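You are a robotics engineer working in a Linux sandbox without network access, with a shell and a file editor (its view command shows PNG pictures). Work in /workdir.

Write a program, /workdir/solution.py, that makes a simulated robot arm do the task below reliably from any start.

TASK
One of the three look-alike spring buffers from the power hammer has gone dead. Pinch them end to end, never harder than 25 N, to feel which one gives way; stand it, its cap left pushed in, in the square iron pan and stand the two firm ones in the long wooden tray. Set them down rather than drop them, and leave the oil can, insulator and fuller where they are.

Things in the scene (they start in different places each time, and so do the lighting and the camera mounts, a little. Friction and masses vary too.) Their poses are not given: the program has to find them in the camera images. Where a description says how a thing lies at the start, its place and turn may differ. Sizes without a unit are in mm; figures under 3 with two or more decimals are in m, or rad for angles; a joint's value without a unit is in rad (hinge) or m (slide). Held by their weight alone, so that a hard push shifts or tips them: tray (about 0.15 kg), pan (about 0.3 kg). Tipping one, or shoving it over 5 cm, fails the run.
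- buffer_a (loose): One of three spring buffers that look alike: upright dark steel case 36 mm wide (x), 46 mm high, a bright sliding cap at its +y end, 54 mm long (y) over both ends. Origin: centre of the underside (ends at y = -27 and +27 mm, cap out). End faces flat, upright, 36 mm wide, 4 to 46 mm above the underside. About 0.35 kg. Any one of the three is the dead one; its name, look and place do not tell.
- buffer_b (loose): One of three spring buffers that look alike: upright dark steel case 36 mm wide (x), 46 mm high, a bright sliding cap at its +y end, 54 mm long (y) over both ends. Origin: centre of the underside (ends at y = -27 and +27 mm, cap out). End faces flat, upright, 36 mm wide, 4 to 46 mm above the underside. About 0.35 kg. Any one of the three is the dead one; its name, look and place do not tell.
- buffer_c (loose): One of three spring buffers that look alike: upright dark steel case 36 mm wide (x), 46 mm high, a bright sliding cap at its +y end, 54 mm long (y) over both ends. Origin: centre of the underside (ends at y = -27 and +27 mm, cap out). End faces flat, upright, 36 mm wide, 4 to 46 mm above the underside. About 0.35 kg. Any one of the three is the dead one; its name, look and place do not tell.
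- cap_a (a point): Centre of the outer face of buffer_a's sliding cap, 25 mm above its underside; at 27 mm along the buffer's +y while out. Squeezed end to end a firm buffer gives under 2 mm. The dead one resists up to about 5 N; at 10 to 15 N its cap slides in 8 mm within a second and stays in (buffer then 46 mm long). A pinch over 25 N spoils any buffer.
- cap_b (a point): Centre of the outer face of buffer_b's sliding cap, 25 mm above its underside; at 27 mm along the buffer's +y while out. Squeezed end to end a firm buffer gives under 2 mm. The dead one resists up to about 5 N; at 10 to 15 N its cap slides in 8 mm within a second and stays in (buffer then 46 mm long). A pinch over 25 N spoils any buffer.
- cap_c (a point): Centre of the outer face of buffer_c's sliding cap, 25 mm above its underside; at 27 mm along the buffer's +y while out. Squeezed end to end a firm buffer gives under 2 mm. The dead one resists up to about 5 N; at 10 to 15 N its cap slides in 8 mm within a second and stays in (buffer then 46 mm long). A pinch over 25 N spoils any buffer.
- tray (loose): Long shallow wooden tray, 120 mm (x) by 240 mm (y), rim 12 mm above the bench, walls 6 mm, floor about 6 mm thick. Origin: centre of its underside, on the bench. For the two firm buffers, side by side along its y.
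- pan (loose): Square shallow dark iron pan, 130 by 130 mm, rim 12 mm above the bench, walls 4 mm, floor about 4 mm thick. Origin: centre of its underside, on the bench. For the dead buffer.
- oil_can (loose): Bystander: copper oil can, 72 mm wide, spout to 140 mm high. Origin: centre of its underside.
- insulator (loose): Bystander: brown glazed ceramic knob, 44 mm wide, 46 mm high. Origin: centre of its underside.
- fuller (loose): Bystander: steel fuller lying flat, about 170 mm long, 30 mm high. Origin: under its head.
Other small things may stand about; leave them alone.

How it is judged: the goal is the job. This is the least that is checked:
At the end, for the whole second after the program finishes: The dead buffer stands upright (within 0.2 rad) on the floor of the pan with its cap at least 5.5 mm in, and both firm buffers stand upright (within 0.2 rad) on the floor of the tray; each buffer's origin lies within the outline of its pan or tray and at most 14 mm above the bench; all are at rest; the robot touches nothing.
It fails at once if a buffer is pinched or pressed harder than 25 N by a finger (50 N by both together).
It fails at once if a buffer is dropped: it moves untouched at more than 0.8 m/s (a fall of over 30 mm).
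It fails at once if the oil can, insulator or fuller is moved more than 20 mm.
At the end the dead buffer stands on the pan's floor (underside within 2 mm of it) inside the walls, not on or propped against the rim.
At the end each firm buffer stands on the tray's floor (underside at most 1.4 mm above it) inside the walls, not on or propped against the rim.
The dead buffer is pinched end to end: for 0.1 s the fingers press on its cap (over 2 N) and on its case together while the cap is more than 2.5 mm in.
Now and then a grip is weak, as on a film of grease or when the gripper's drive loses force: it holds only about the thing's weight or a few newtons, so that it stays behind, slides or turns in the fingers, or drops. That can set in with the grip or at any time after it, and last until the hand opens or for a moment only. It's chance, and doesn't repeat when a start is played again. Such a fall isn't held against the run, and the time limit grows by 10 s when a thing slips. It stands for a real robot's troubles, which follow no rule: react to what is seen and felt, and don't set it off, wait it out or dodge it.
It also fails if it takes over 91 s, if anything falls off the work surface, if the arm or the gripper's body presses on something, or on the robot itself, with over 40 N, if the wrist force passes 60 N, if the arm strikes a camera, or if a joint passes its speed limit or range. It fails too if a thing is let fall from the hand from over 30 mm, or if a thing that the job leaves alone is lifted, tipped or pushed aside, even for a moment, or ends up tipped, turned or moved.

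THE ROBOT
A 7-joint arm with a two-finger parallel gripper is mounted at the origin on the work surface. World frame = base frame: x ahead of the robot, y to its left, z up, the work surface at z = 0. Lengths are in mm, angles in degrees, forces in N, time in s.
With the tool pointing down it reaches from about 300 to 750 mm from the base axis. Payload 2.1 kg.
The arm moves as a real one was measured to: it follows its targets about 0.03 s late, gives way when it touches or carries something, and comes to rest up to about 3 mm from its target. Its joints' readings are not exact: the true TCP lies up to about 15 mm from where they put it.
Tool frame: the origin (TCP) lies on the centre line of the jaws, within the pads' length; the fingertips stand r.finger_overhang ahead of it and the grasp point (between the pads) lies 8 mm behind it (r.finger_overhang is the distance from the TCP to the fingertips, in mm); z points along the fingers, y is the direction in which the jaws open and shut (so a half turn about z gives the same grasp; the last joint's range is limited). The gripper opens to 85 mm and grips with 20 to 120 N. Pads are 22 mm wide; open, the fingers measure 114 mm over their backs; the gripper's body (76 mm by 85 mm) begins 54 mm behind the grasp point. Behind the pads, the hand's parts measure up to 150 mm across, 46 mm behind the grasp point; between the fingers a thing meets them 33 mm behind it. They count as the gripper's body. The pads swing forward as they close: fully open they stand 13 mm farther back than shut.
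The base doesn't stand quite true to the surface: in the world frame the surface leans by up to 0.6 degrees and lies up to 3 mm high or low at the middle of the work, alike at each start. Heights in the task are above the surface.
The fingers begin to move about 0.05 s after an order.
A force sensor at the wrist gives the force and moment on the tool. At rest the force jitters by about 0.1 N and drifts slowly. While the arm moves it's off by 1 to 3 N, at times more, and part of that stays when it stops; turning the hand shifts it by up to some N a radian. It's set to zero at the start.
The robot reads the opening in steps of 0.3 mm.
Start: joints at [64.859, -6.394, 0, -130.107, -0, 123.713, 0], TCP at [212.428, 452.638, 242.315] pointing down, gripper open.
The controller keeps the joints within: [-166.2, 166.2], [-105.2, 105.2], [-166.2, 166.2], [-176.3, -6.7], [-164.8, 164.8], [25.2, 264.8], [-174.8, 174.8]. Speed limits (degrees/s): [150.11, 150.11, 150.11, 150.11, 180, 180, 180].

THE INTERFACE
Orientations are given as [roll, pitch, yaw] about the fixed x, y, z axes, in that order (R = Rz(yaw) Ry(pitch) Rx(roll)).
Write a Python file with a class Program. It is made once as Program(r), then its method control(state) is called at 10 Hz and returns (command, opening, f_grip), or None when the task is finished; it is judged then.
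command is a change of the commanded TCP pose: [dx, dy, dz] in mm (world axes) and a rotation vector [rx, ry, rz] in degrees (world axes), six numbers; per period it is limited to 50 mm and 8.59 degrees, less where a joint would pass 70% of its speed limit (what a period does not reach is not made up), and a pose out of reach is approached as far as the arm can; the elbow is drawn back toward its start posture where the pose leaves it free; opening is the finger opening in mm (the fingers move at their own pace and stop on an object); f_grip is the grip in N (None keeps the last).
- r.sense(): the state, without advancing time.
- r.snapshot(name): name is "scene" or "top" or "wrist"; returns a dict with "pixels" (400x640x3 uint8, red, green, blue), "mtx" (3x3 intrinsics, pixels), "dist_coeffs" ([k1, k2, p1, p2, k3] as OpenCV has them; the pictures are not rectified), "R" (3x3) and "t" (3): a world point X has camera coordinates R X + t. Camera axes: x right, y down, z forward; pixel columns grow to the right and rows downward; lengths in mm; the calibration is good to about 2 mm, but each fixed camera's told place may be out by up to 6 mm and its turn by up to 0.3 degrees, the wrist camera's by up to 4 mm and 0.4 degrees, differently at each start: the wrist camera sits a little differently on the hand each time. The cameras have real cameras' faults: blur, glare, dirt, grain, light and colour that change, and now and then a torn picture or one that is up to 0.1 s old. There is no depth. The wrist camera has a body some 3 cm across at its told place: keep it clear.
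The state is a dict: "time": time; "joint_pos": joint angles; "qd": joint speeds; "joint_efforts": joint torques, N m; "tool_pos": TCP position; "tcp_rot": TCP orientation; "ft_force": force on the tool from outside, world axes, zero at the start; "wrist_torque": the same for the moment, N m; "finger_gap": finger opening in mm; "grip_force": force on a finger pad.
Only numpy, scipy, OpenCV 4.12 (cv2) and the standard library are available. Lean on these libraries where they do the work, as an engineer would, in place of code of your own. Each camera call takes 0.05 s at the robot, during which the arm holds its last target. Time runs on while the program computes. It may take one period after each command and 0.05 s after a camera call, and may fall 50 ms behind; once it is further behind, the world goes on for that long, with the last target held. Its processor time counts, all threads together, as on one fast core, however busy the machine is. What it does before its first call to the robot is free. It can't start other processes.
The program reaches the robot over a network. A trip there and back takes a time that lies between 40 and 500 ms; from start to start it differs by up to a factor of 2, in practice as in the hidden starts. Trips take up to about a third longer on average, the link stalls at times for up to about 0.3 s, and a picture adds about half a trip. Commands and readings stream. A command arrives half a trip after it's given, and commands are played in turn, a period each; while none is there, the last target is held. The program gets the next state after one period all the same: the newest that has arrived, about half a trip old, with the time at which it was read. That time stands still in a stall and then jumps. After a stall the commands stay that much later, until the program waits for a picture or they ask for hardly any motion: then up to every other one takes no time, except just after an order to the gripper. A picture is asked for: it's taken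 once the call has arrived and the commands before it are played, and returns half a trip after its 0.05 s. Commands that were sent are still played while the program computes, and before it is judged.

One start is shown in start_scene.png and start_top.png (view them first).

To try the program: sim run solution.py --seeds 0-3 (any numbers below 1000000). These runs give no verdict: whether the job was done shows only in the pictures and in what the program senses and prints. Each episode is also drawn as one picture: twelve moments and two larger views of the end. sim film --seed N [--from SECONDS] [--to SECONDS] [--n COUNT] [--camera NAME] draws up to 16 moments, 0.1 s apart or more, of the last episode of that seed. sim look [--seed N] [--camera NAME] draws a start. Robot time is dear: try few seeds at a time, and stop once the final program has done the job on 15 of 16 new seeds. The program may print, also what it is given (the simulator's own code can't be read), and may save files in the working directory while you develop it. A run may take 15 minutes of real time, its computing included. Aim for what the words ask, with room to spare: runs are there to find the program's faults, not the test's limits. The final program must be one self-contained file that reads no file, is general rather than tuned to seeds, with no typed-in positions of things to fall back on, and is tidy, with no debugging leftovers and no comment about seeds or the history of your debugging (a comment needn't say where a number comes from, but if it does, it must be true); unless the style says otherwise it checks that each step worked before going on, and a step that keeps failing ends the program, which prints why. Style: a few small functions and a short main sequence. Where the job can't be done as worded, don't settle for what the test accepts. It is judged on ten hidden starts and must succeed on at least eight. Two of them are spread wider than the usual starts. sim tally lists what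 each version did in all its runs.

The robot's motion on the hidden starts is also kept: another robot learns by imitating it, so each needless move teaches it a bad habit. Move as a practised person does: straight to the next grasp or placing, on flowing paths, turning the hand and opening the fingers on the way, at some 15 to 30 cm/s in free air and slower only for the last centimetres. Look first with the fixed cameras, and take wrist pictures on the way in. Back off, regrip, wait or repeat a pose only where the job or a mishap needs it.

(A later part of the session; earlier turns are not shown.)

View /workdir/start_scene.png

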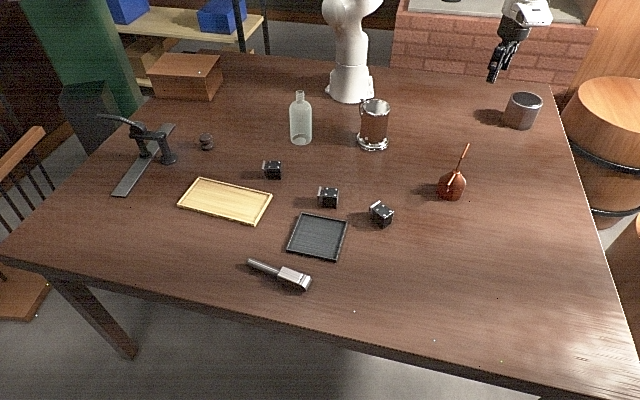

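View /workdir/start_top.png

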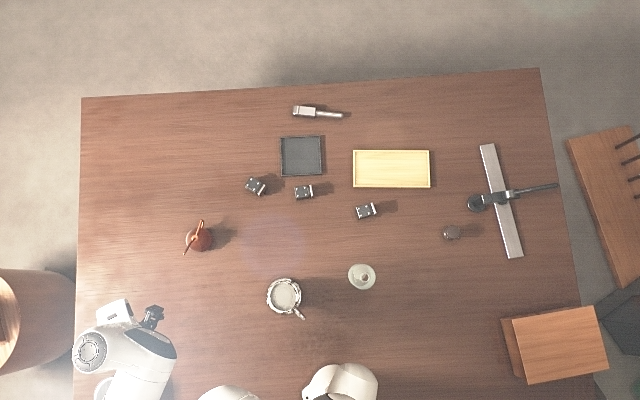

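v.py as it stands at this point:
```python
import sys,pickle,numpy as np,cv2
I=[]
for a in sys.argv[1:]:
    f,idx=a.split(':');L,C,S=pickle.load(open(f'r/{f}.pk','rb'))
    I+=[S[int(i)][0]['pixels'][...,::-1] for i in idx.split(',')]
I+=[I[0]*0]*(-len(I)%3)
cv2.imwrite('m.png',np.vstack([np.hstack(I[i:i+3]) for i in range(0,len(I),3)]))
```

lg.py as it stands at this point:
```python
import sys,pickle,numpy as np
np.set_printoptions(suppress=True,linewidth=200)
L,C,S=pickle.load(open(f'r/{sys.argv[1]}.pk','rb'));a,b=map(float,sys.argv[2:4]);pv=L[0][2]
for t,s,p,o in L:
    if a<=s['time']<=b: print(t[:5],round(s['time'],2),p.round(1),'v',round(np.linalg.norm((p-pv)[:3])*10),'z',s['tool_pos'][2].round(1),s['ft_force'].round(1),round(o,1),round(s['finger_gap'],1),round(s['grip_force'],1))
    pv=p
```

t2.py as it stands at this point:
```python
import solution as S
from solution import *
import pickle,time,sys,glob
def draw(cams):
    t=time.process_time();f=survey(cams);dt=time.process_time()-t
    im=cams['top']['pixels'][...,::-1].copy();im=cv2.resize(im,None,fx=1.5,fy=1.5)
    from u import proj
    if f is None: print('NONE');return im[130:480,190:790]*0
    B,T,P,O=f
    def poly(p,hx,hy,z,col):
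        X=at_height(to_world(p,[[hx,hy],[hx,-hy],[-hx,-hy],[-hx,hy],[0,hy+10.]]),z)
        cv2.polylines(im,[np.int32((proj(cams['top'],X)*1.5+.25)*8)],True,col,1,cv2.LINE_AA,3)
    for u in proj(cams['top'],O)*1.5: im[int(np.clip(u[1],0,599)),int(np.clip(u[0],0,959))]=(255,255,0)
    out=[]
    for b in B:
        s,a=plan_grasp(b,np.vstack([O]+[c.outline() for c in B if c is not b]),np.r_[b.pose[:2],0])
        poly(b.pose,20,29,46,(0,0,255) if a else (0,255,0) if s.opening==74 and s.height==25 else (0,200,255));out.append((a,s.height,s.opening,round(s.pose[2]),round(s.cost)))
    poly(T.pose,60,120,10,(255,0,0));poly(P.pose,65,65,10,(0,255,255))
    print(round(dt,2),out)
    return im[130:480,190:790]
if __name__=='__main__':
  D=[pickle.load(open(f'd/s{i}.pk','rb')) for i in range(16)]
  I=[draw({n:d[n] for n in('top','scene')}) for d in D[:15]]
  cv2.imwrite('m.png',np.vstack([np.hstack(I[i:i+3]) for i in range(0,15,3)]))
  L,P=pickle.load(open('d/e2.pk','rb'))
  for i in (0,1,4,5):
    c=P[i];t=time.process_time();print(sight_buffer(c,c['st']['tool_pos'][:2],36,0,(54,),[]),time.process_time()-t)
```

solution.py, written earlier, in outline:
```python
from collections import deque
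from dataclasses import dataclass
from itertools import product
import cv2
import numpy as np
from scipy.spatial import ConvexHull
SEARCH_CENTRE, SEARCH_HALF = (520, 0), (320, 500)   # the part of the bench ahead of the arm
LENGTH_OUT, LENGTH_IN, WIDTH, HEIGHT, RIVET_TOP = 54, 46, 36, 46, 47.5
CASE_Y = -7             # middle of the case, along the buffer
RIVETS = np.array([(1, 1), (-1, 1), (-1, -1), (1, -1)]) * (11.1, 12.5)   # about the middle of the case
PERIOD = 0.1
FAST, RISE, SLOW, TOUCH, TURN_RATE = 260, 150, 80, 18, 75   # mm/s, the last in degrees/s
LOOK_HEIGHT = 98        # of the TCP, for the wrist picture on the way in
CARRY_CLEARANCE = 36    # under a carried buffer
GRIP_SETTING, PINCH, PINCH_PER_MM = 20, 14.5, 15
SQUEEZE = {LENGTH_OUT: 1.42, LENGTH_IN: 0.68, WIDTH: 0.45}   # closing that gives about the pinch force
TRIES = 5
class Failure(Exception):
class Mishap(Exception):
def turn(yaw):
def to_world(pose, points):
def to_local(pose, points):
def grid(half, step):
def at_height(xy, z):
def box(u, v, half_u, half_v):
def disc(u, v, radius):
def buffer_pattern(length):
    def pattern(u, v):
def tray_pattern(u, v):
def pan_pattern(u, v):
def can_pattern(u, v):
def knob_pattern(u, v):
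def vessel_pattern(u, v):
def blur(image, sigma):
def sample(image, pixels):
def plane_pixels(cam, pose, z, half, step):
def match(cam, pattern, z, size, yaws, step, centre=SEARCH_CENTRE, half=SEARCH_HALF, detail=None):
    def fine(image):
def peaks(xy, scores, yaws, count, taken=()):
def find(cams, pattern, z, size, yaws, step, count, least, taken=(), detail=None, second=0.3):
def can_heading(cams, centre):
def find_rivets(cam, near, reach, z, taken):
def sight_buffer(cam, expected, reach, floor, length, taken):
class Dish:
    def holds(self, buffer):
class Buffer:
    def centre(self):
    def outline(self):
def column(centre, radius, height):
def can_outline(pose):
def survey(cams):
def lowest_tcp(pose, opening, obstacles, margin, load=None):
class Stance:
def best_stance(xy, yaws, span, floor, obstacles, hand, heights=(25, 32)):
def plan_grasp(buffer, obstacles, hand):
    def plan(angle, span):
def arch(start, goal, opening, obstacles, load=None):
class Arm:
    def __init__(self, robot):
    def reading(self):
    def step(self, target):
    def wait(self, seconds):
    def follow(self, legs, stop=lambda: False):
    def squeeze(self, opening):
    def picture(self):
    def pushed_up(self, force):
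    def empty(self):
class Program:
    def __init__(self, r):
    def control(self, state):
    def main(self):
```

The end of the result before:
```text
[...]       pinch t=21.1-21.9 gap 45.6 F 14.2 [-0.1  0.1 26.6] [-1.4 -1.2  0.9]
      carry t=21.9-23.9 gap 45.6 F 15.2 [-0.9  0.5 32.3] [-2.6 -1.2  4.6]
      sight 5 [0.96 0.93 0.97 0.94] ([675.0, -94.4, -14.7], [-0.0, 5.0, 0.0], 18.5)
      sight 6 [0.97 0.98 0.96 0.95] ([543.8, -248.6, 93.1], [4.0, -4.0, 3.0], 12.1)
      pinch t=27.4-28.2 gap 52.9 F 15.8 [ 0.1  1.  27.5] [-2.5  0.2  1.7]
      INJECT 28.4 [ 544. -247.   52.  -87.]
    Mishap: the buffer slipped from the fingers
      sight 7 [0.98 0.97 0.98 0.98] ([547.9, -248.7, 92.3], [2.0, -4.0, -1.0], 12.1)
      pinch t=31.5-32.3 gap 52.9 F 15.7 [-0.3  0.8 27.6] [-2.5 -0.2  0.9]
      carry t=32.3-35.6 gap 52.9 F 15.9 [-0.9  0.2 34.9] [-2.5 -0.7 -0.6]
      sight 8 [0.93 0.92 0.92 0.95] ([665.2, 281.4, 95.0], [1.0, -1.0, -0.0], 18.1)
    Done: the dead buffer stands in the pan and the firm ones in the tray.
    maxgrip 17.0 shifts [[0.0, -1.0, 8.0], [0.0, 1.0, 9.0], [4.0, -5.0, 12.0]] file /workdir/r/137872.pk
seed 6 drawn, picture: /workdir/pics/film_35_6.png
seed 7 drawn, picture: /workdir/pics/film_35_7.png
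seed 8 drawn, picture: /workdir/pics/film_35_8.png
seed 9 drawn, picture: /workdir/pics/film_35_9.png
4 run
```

```bash
cd /workdir; python3 v.py 98671:1,2,3,4 313355:1,5; python3 lg.py 137872 34.6 36
```

View /workdir/m.png

```text
carry 34.64 [654.9 237.   99.2 -85.2] v 244 z 104.0 [-2.3 -0.3 -4.1] 52.6 52.9 15.2
carry 34.73 [659.3 257.1  88.9 -85.1] v 230 z 103.2 [-1.4 -0.4 -3.1] 52.6 52.9 15.2
carry 34.84 [662.5 271.6  76.6 -85.1] v 193 z 99.4 [-2.2 -0.5 -3.1] 52.6 52.9 15.3
carry 34.94 [664.3 279.4  65.7 -85. ] v 134 z 90.1 [-2.5  0.  -2.6] 52.6 52.9 15.3
carry 35.03 [664.8 281.9  57.7 -85. ] v 84 z 77.3 [-2.1  0.4 -4.7] 52.6 52.9 15.2
carry 35.13 [664.9 282.2  52.3 -85. ] v 54 z 63.6 [-2.9  0.4 -4.7] 52.6 52.9 15.2
carry 35.23 [664.9 282.2  49.  -85. ] v 34 z 55.0 [-1.8  0.5 -5. ] 52.6 52.9 15.2
carry 35.33 [664.9 282.2  46.8 -85. ] v 21 z 50.6 [-2.2 -0.2 -4.2] 52.6 52.9 15.2
carry 35.43 [664.9 282.2  45.1 -85. ] v 18 z 47.7 [-2.  -0.4 -4.1] 52.6 52.9 15.2
carry 35.54 [664.9 282.2  45.1 -85. ] v 0 z 44.9 [-3.4 -1.3  0.8] 52.6 52.9 16.2
relea 35.63 [664.9 282.2  45.1 -85. ] v 0 z 44.8 [-2.5 -0.7 -0.6] 72.6 52.9 15.9
relea 35.73 [664.9 282.2  45.1 -85. ] v 0 z 44.8 [-2.5 -0.2 -0.7] 72.6 52.9 15.7
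relea 35.83 [664.9 282.2  46.2 -85. ] v 11 z 44.7 [-2.3 -0.2 -0.2] 72.6 58.8 0.0
```

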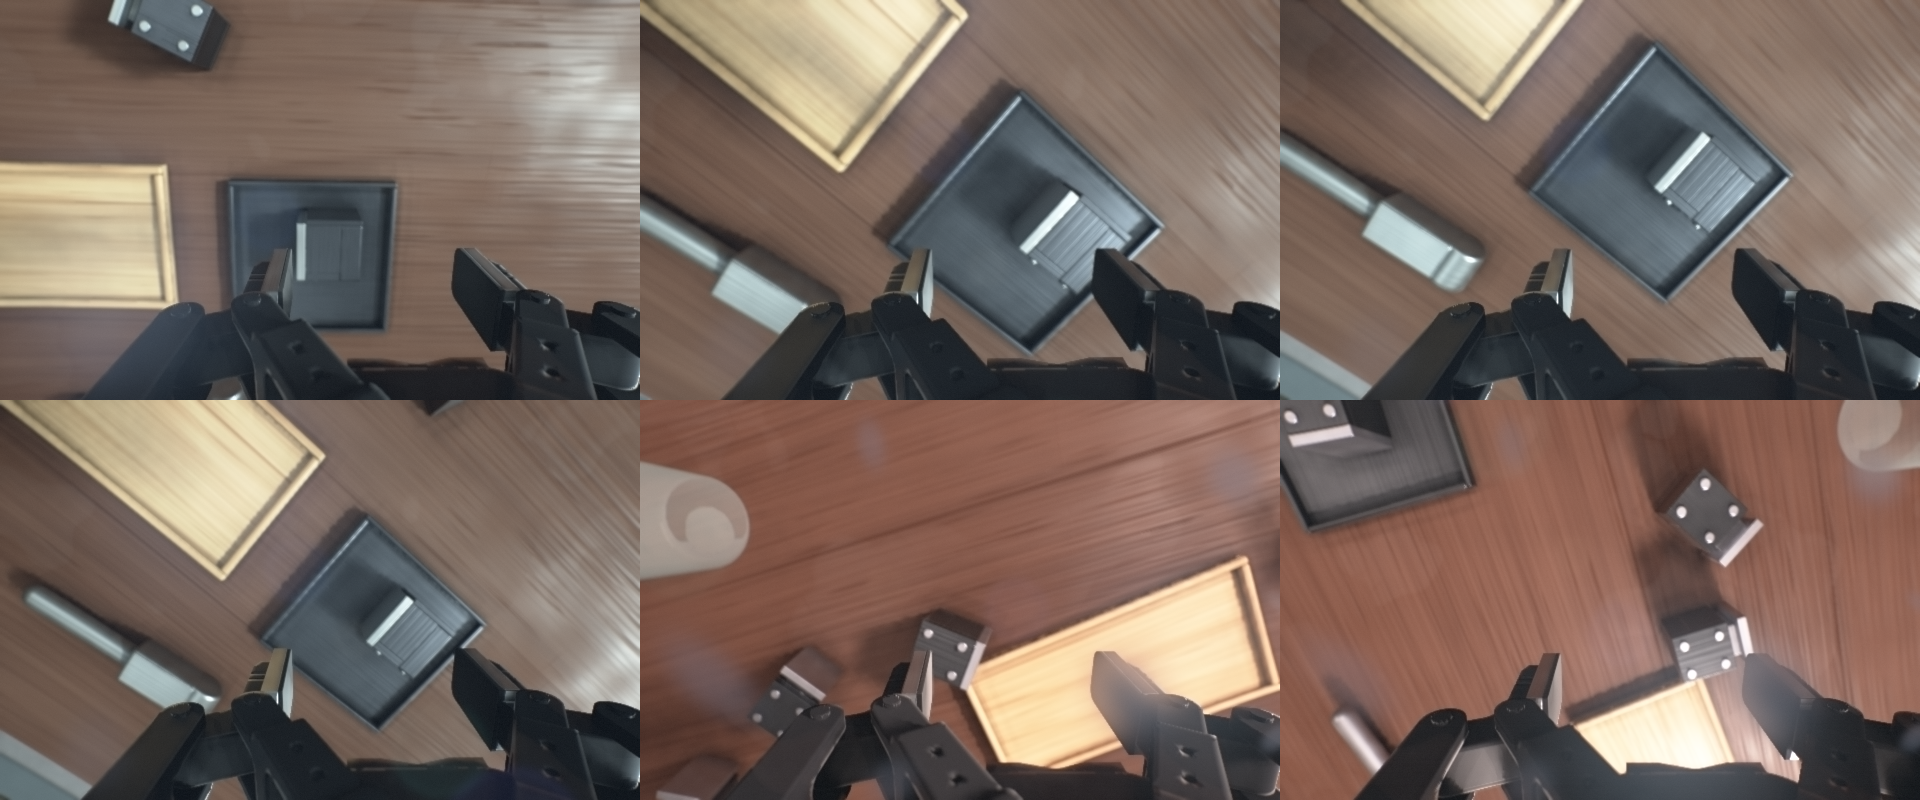

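```bash
cd /workdir; cat > t5.py <<'E'
import solution as S,pickle,cv2,numpy as np,io,contextlib
from t2 import draw
d=pickle.load(open('d/s13.pk','rb'))['top']
_f=S.find
log=[]
def f(cams,pattern,z,size,yaws,step,count,least,taken=(),detail=None,second=0):
    p=S.peaks(*S.match(cams['top'],pattern,z,size,yaws,step,detail=detail),yaws,count+1,taken)
    log.append(pattern.__name__[:4]+str([round(float(s),2) for s,_ in p]))
    return [q for s,q in p[:count] if s>least]
S.find=f
I=[]
for s in range(100,148):
    c=dict(d,pixels=cv2.imread(f'lk/t{s}.png')[...,::-1].copy());log.clear()
    with contextlib.redirect_stdout(io.StringIO()) as o: im=draw({'top':c})
    print(s,*log,'ACROSS' if 'True' in o.getvalue() else '');I.append(cv2.resize(im[:,:540],None,fx=.62,fy=.62,interpolation=cv2.INTER_AREA))
cv2.imwrite('m.png',np.vstack([np.hstack(I[i:i+6]) for i in range(0,48,6)]))
E
python3 t5.py
```

View /workdir/m.png

```text
100 tray[0.95, 0.74] pan_[0.97, 0.43] patt[0.81, 0.8, 0.78, 0.53] can_[0.89, 0.51] knob[0.88, 0.7, 0.61] vess[0.58, 0.51, 0.49] 
101 tray[0.96, 0.75] pan_[0.97, 0.75] patt[0.82, 0.81, 0.81, 0.56] can_[0.86, 0.46] knob[0.88, 0.75, 0.74] vess[0.74, 0.61, 0.59] 
102 tray[0.98, 0.78] pan_[0.97, 0.77] patt[0.84, 0.78, 0.78, 0.57] can_[0.69, 0.58] knob[0.86, 0.76, 0.72] vess[0.92, 0.73, 0.61] 
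103 tray[0.94, 0.73] pan_[0.72, 0.64] patt[0.76, 0.68, 0.62, 0.54] can_[0.83, 0.69] knob[0.84, 0.72, 0.65] vess[0.93, 0.6, 0.49] 
104 tray[0.97, 0.78] pan_[0.97, 0.73] patt[0.81, 0.81, 0.75, 0.54] can_[0.88, 0.49] knob[0.88, 0.72, 0.64] vess[0.9, 0.73, 0.57] 
105 tray[0.81, 0.67] pan_[0.96, 0.62] patt[0.63, 0.61, 0.59, 0.54] can_[0.81, 0.54] knob[0.83, 0.73, 0.7] vess[0.92, 0.7, 0.59] 
106 tray[0.95, 0.75] pan_[0.97, 0.72] patt[0.83, 0.8, 0.8, 0.59] can_[0.86, 0.56] knob[0.92, 0.74, 0.68] vess[0.9, 0.78, 0.61] 
107 tray[0.97, 0.74] pan_[0.97, 0.72] patt[0.8, 0.76, 0.76, 0.54] can_[0.72, 0.5] knob[0.9, 0.75, 0.72] vess[0.92, 0.77, 0.6] 
108 tray[0.97, 0.77] pan_[0.97, 0.76] patt[0.78, 0.76, 0.74, 0.52] can_[0.8, 0.55] knob[0.88, 0.71, 0.66] vess[0.91, 0.67, 0.58] 
109 tray[0.86, 0.64] pan_[0.97, 0.73] patt[0.75, 0.72, 0.7, 0.55] can_[0.81, 0.52] knob[0.81, 0.74, 0.7] vess[0.87, 0.73, 0.58] 
110 tray[0.97, 0.75] pan_[0.97, 0.71] patt[0.79, 0.78, 0.75, 0.57] can_[0.75, 0.51] knob[0.87, 0.74, 0.73] vess[0.91, 0.75, 0.61] 
111 tray[0.9, 0.7] pan_[0.96, 0.77] patt[0.86, 0.83, 0.82, 0.61] can_[0.82, 0.48] knob[0.86, 0.73, 0.72] vess[0.7, 0.58, 0.48] 
112 tray[0.93, 0.76] pan_[0.97, 0.77] patt[0.82, 0.8, 0.72, 0.58] can_[0.89, 0.46] knob[0.85, 0.75, 0.73] vess[0.73, 0.55, 0.45] 
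113 tray[0.96, 0.74] pan_[0.97, 0.75] patt[0.86, 0.8, 0.75, 0.57] can_[0.85, 0.5] knob[0.9, 0.76, 0.7] vess[0.9, 0.73, 0.53] 
114 tray[0.96, 0.76] pan_[0.97, 0.72] patt[0.87, 0.85, 0.73, 0.58] can_[0.91, 0.48] knob[0.91, 0.76, 0.69] vess[0.73, 0.6, 0.51] 
115 tray[0.94, 0.76] pan_[0.93, 0.66] patt[0.74, 0.7, 0.7, 0.54] can_[0.69, 0.64] knob[0.81, 0.73, 0.7] vess[0.86, 0.63, 0.62] 
116 tray[0.96, 0.76] pan_[0.85, 0.54] patt[0.68, 0.66, 0.52, 0.5] can_[0.54, 0.52] knob[0.79, 0.75, 0.73] vess[0.43, 0.39, 0.39] 
117 tray[0.96, 0.77] pan_[0.97, 0.7] patt[0.82, 0.79, 0.77, 0.55] can_[0.8, 0.49] knob[0.89, 0.74, 0.68] vess[0.76, 0.57, 0.52] 
118 tray[0.95, 0.75] pan_[0.98, 0.7] patt[0.82, 0.79, 0.77, 0.55] can_[0.76, 0.52] knob[0.87, 0.73, 0.71] vess[0.71, 0.61, 0.58] 
119 tray[0.96, 0.75] pan_[0.98, 0.62] patt[0.73, 0.67, 0.67, 0.55] can_[0.69, 0.58] knob[0.91, 0.72, 0.7] vess[0.92, 0.61, 0.56] 
120 tray[0.88, 0.7] pan_[0.96, 0.74] patt[0.82, 0.75, 0.75, 0.53] can_[0.74, 0.59] knob[0.84, 0.73, 0.64] vess[0.73, 0.58, 0.51] 
121 tray[0.95, 0.76] pan_[0.97, 0.75] patt[0.85, 0.78, 0.76, 0.6] can_[0.91, 0.49] knob[0.86, 0.74, 0.73] vess[0.91, 0.73, 0.47] 
122 tray[0.97, 0.76] pan_[0.95, 0.74] patt[0.79, 0.75, 0.72, 0.56] can_[0.85, 0.49] knob[0.87, 0.73, 0.73] vess[0.89, 0.71, 0.59] 
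123 tray[0.91, 0.7] pan_[0.97, 0.7] patt[0.81, 0.81, 0.76, 0.59] can_[0.85, 0.55] knob[0.84, 0.76, 0.65] vess[0.77, 0.61, 0.51] 
124 tray[0.97, 0.78] pan_[0.97, 0.75] patt[0.77, 0.74, 0.74, 0.56] can_[0.83, 0.56] knob[0.9, 0.75, 0.74] vess[0.91, 0.69, 0.59] 
125 tray[0.91, 0.73] pan_[0.95, 0.6] patt[0.75, 0.65, 0.64, 0.54] can_[0.6, 0.54] knob[0.76, 0.75, 0.68] vess[0.86, 0.6, 0.52] 
126 tray[0.96, 0.75] pan_[0.97, 0.74] patt[0.83, 0.81, 0.78, 0.53] can_[0.89, 0.57] knob[0.91, 0.72, 0.7] vess[0.91, 0.74, 0.6] 
127 tray[0.86, 0.69] pan_[0.97, 0.49] patt[0.75, 0.74, 0.68, 0.6] can_[0.57, 0.52] knob[0.8, 0.71, 0.71] vess[0.87, 0.52, 0.52] 
128 tray[0.97, 0.77] pan_[0.98, 0.71] patt[0.84, 0.79, 0.74, 0.54] can_[0.87, 0.47] knob[0.91, 0.74, 0.7] vess[0.77, 0.59, 0.53] 
129 tray[0.89, 0.68] pan_[0.97, 0.77] patt[0.86, 0.84, 0.83, 0.57] can_[0.89, 0.48] knob[0.89, 0.72, 0.71] vess[0.71, 0.52, 0.49] 
130 tray[0.86, 0.68] pan_[0.97, 0.71] patt[0.77, 0.76, 0.76, 0.6] can_[0.8, 0.54] knob[0.89, 0.72, 0.71] vess[0.88, 0.74, 0.56] 
131 tray[0.95, 0.75] pan_[0.97, 0.7] patt[0.83, 0.82, 0.79, 0.59] can_[0.88, 0.47] knob[0.87, 0.76, 0.69] vess[0.74, 0.6, 0.51] 
132 tray[0.93, 0.76] pan_[0.98, 0.73] patt[0.84, 0.77, 0.74, 0.55] can_[0.83, 0.56] knob[0.9, 0.74, 0.72] vess[0.91, 0.76, 0.57] 
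133 tray[0.96, 0.78] pan_[0.97, 0.58] patt[0.82, 0.81, 0.74, 0.57] can_[0.92, 0.51] knob[0.83, 0.72, 0.71] vess[0.91, 0.56, 0.52] 
134 tray[0.93, 0.72] pan_[0.96, 0.77] patt[0.8, 0.77, 0.75, 0.56] can_[0.84, 0.53] knob[0.78, 0.72, 0.65] vess[0.89, 0.71, 0.6] 
135 tray[0.95, 0.72] pan_[0.98, 0.72] patt[0.83, 0.8, 0.76, 0.56] can_[0.92, 0.48] knob[0.83, 0.74, 0.68] vess[0.9, 0.73, 0.49] 
136 tray[0.95, 0.78] pan_[0.98, 0.73] patt[0.83, 0.82, 0.78, 0.57] can_[0.84, 0.49] knob[0.9, 0.72, 0.6] vess[0.9, 0.75, 0.59] 
137 tray[0.94, 0.74] pan_[0.97, 0.61] patt[0.83, 0.8, 0.77, 0.55] can_[0.81, 0.56] knob[0.92, 0.74, 0.73] vess[0.61, 0.56, 0.52] 
138 tray[0.95, 0.76] pan_[0.97, 0.53] patt[0.83, 0.82, 0.75, 0.54] can_[0.74, 0.53] knob[0.84, 0.69, 0.64] vess[0.91, 0.59, 0.56] 
139 tray[0.93, 0.74] pan_[0.94, 0.74] patt[0.83, 0.82, 0.81, 0.55] can_[0.87, 0.54] knob[0.88, 0.73, 0.72] vess[0.9, 0.73, 0.58] 
140 tray[0.96, 0.72] pan_[0.97, 0.73] patt[0.8, 0.79, 0.77, 0.55] can_[0.82, 0.49] knob[0.91, 0.73, 0.69] vess[0.89, 0.74, 0.61] 
141 tray[0.92, 0.71] pan_[0.97, 0.72] patt[0.83, 0.81, 0.79, 0.56] can_[0.82, 0.52] knob[0.87, 0.72, 0.68] vess[0.9, 0.74, 0.54] 
142 tray[0.95, 0.79] pan_[0.98, 0.74] patt[0.8, 0.77, 0.77, 0.55] can_[0.86, 0.52] knob[0.88, 0.76, 0.69] vess[0.91, 0.74, 0.62] 
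143 tray[0.98, 0.77] pan_[0.89, 0.57] patt[0.79, 0.79, 0.79, 0.51] can_[0.87, 0.53] knob[0.85, 0.67, 0.65] vess[0.92, 0.42, 0.42] 
144 tray[0.92, 0.71] pan_[0.97, 0.73] patt[0.79, 0.78, 0.63, 0.54] can_[0.84, 0.53] knob[0.83, 0.76, 0.73] vess[0.88, 0.67, 0.6] 
145 tray[0.94, 0.8] pan_[0.96, 0.67] patt[0.8, 0.72, 0.68, 0.56] can_[0.65, 0.54] knob[0.85, 0.77, 0.74] vess[0.9, 0.58, 0.57] 
146 tray[0.98, 0.76] pan_[0.97, 0.59] patt[0.78, 0.75, 0.69, 0.58] can_[0.82, 0.56] knob[0.85, 0.76, 0.71] vess[0.59, 0.56, 0.53] 
147 tray[0.93, 0.76] pan_[0.97, 0.72] patt[0.86, 0.82, 0.8, 0.54] can_[0.88, 0.51] knob[0.83, 0.71, 0.7] vess[0.89, 0.74, 0.58]
```

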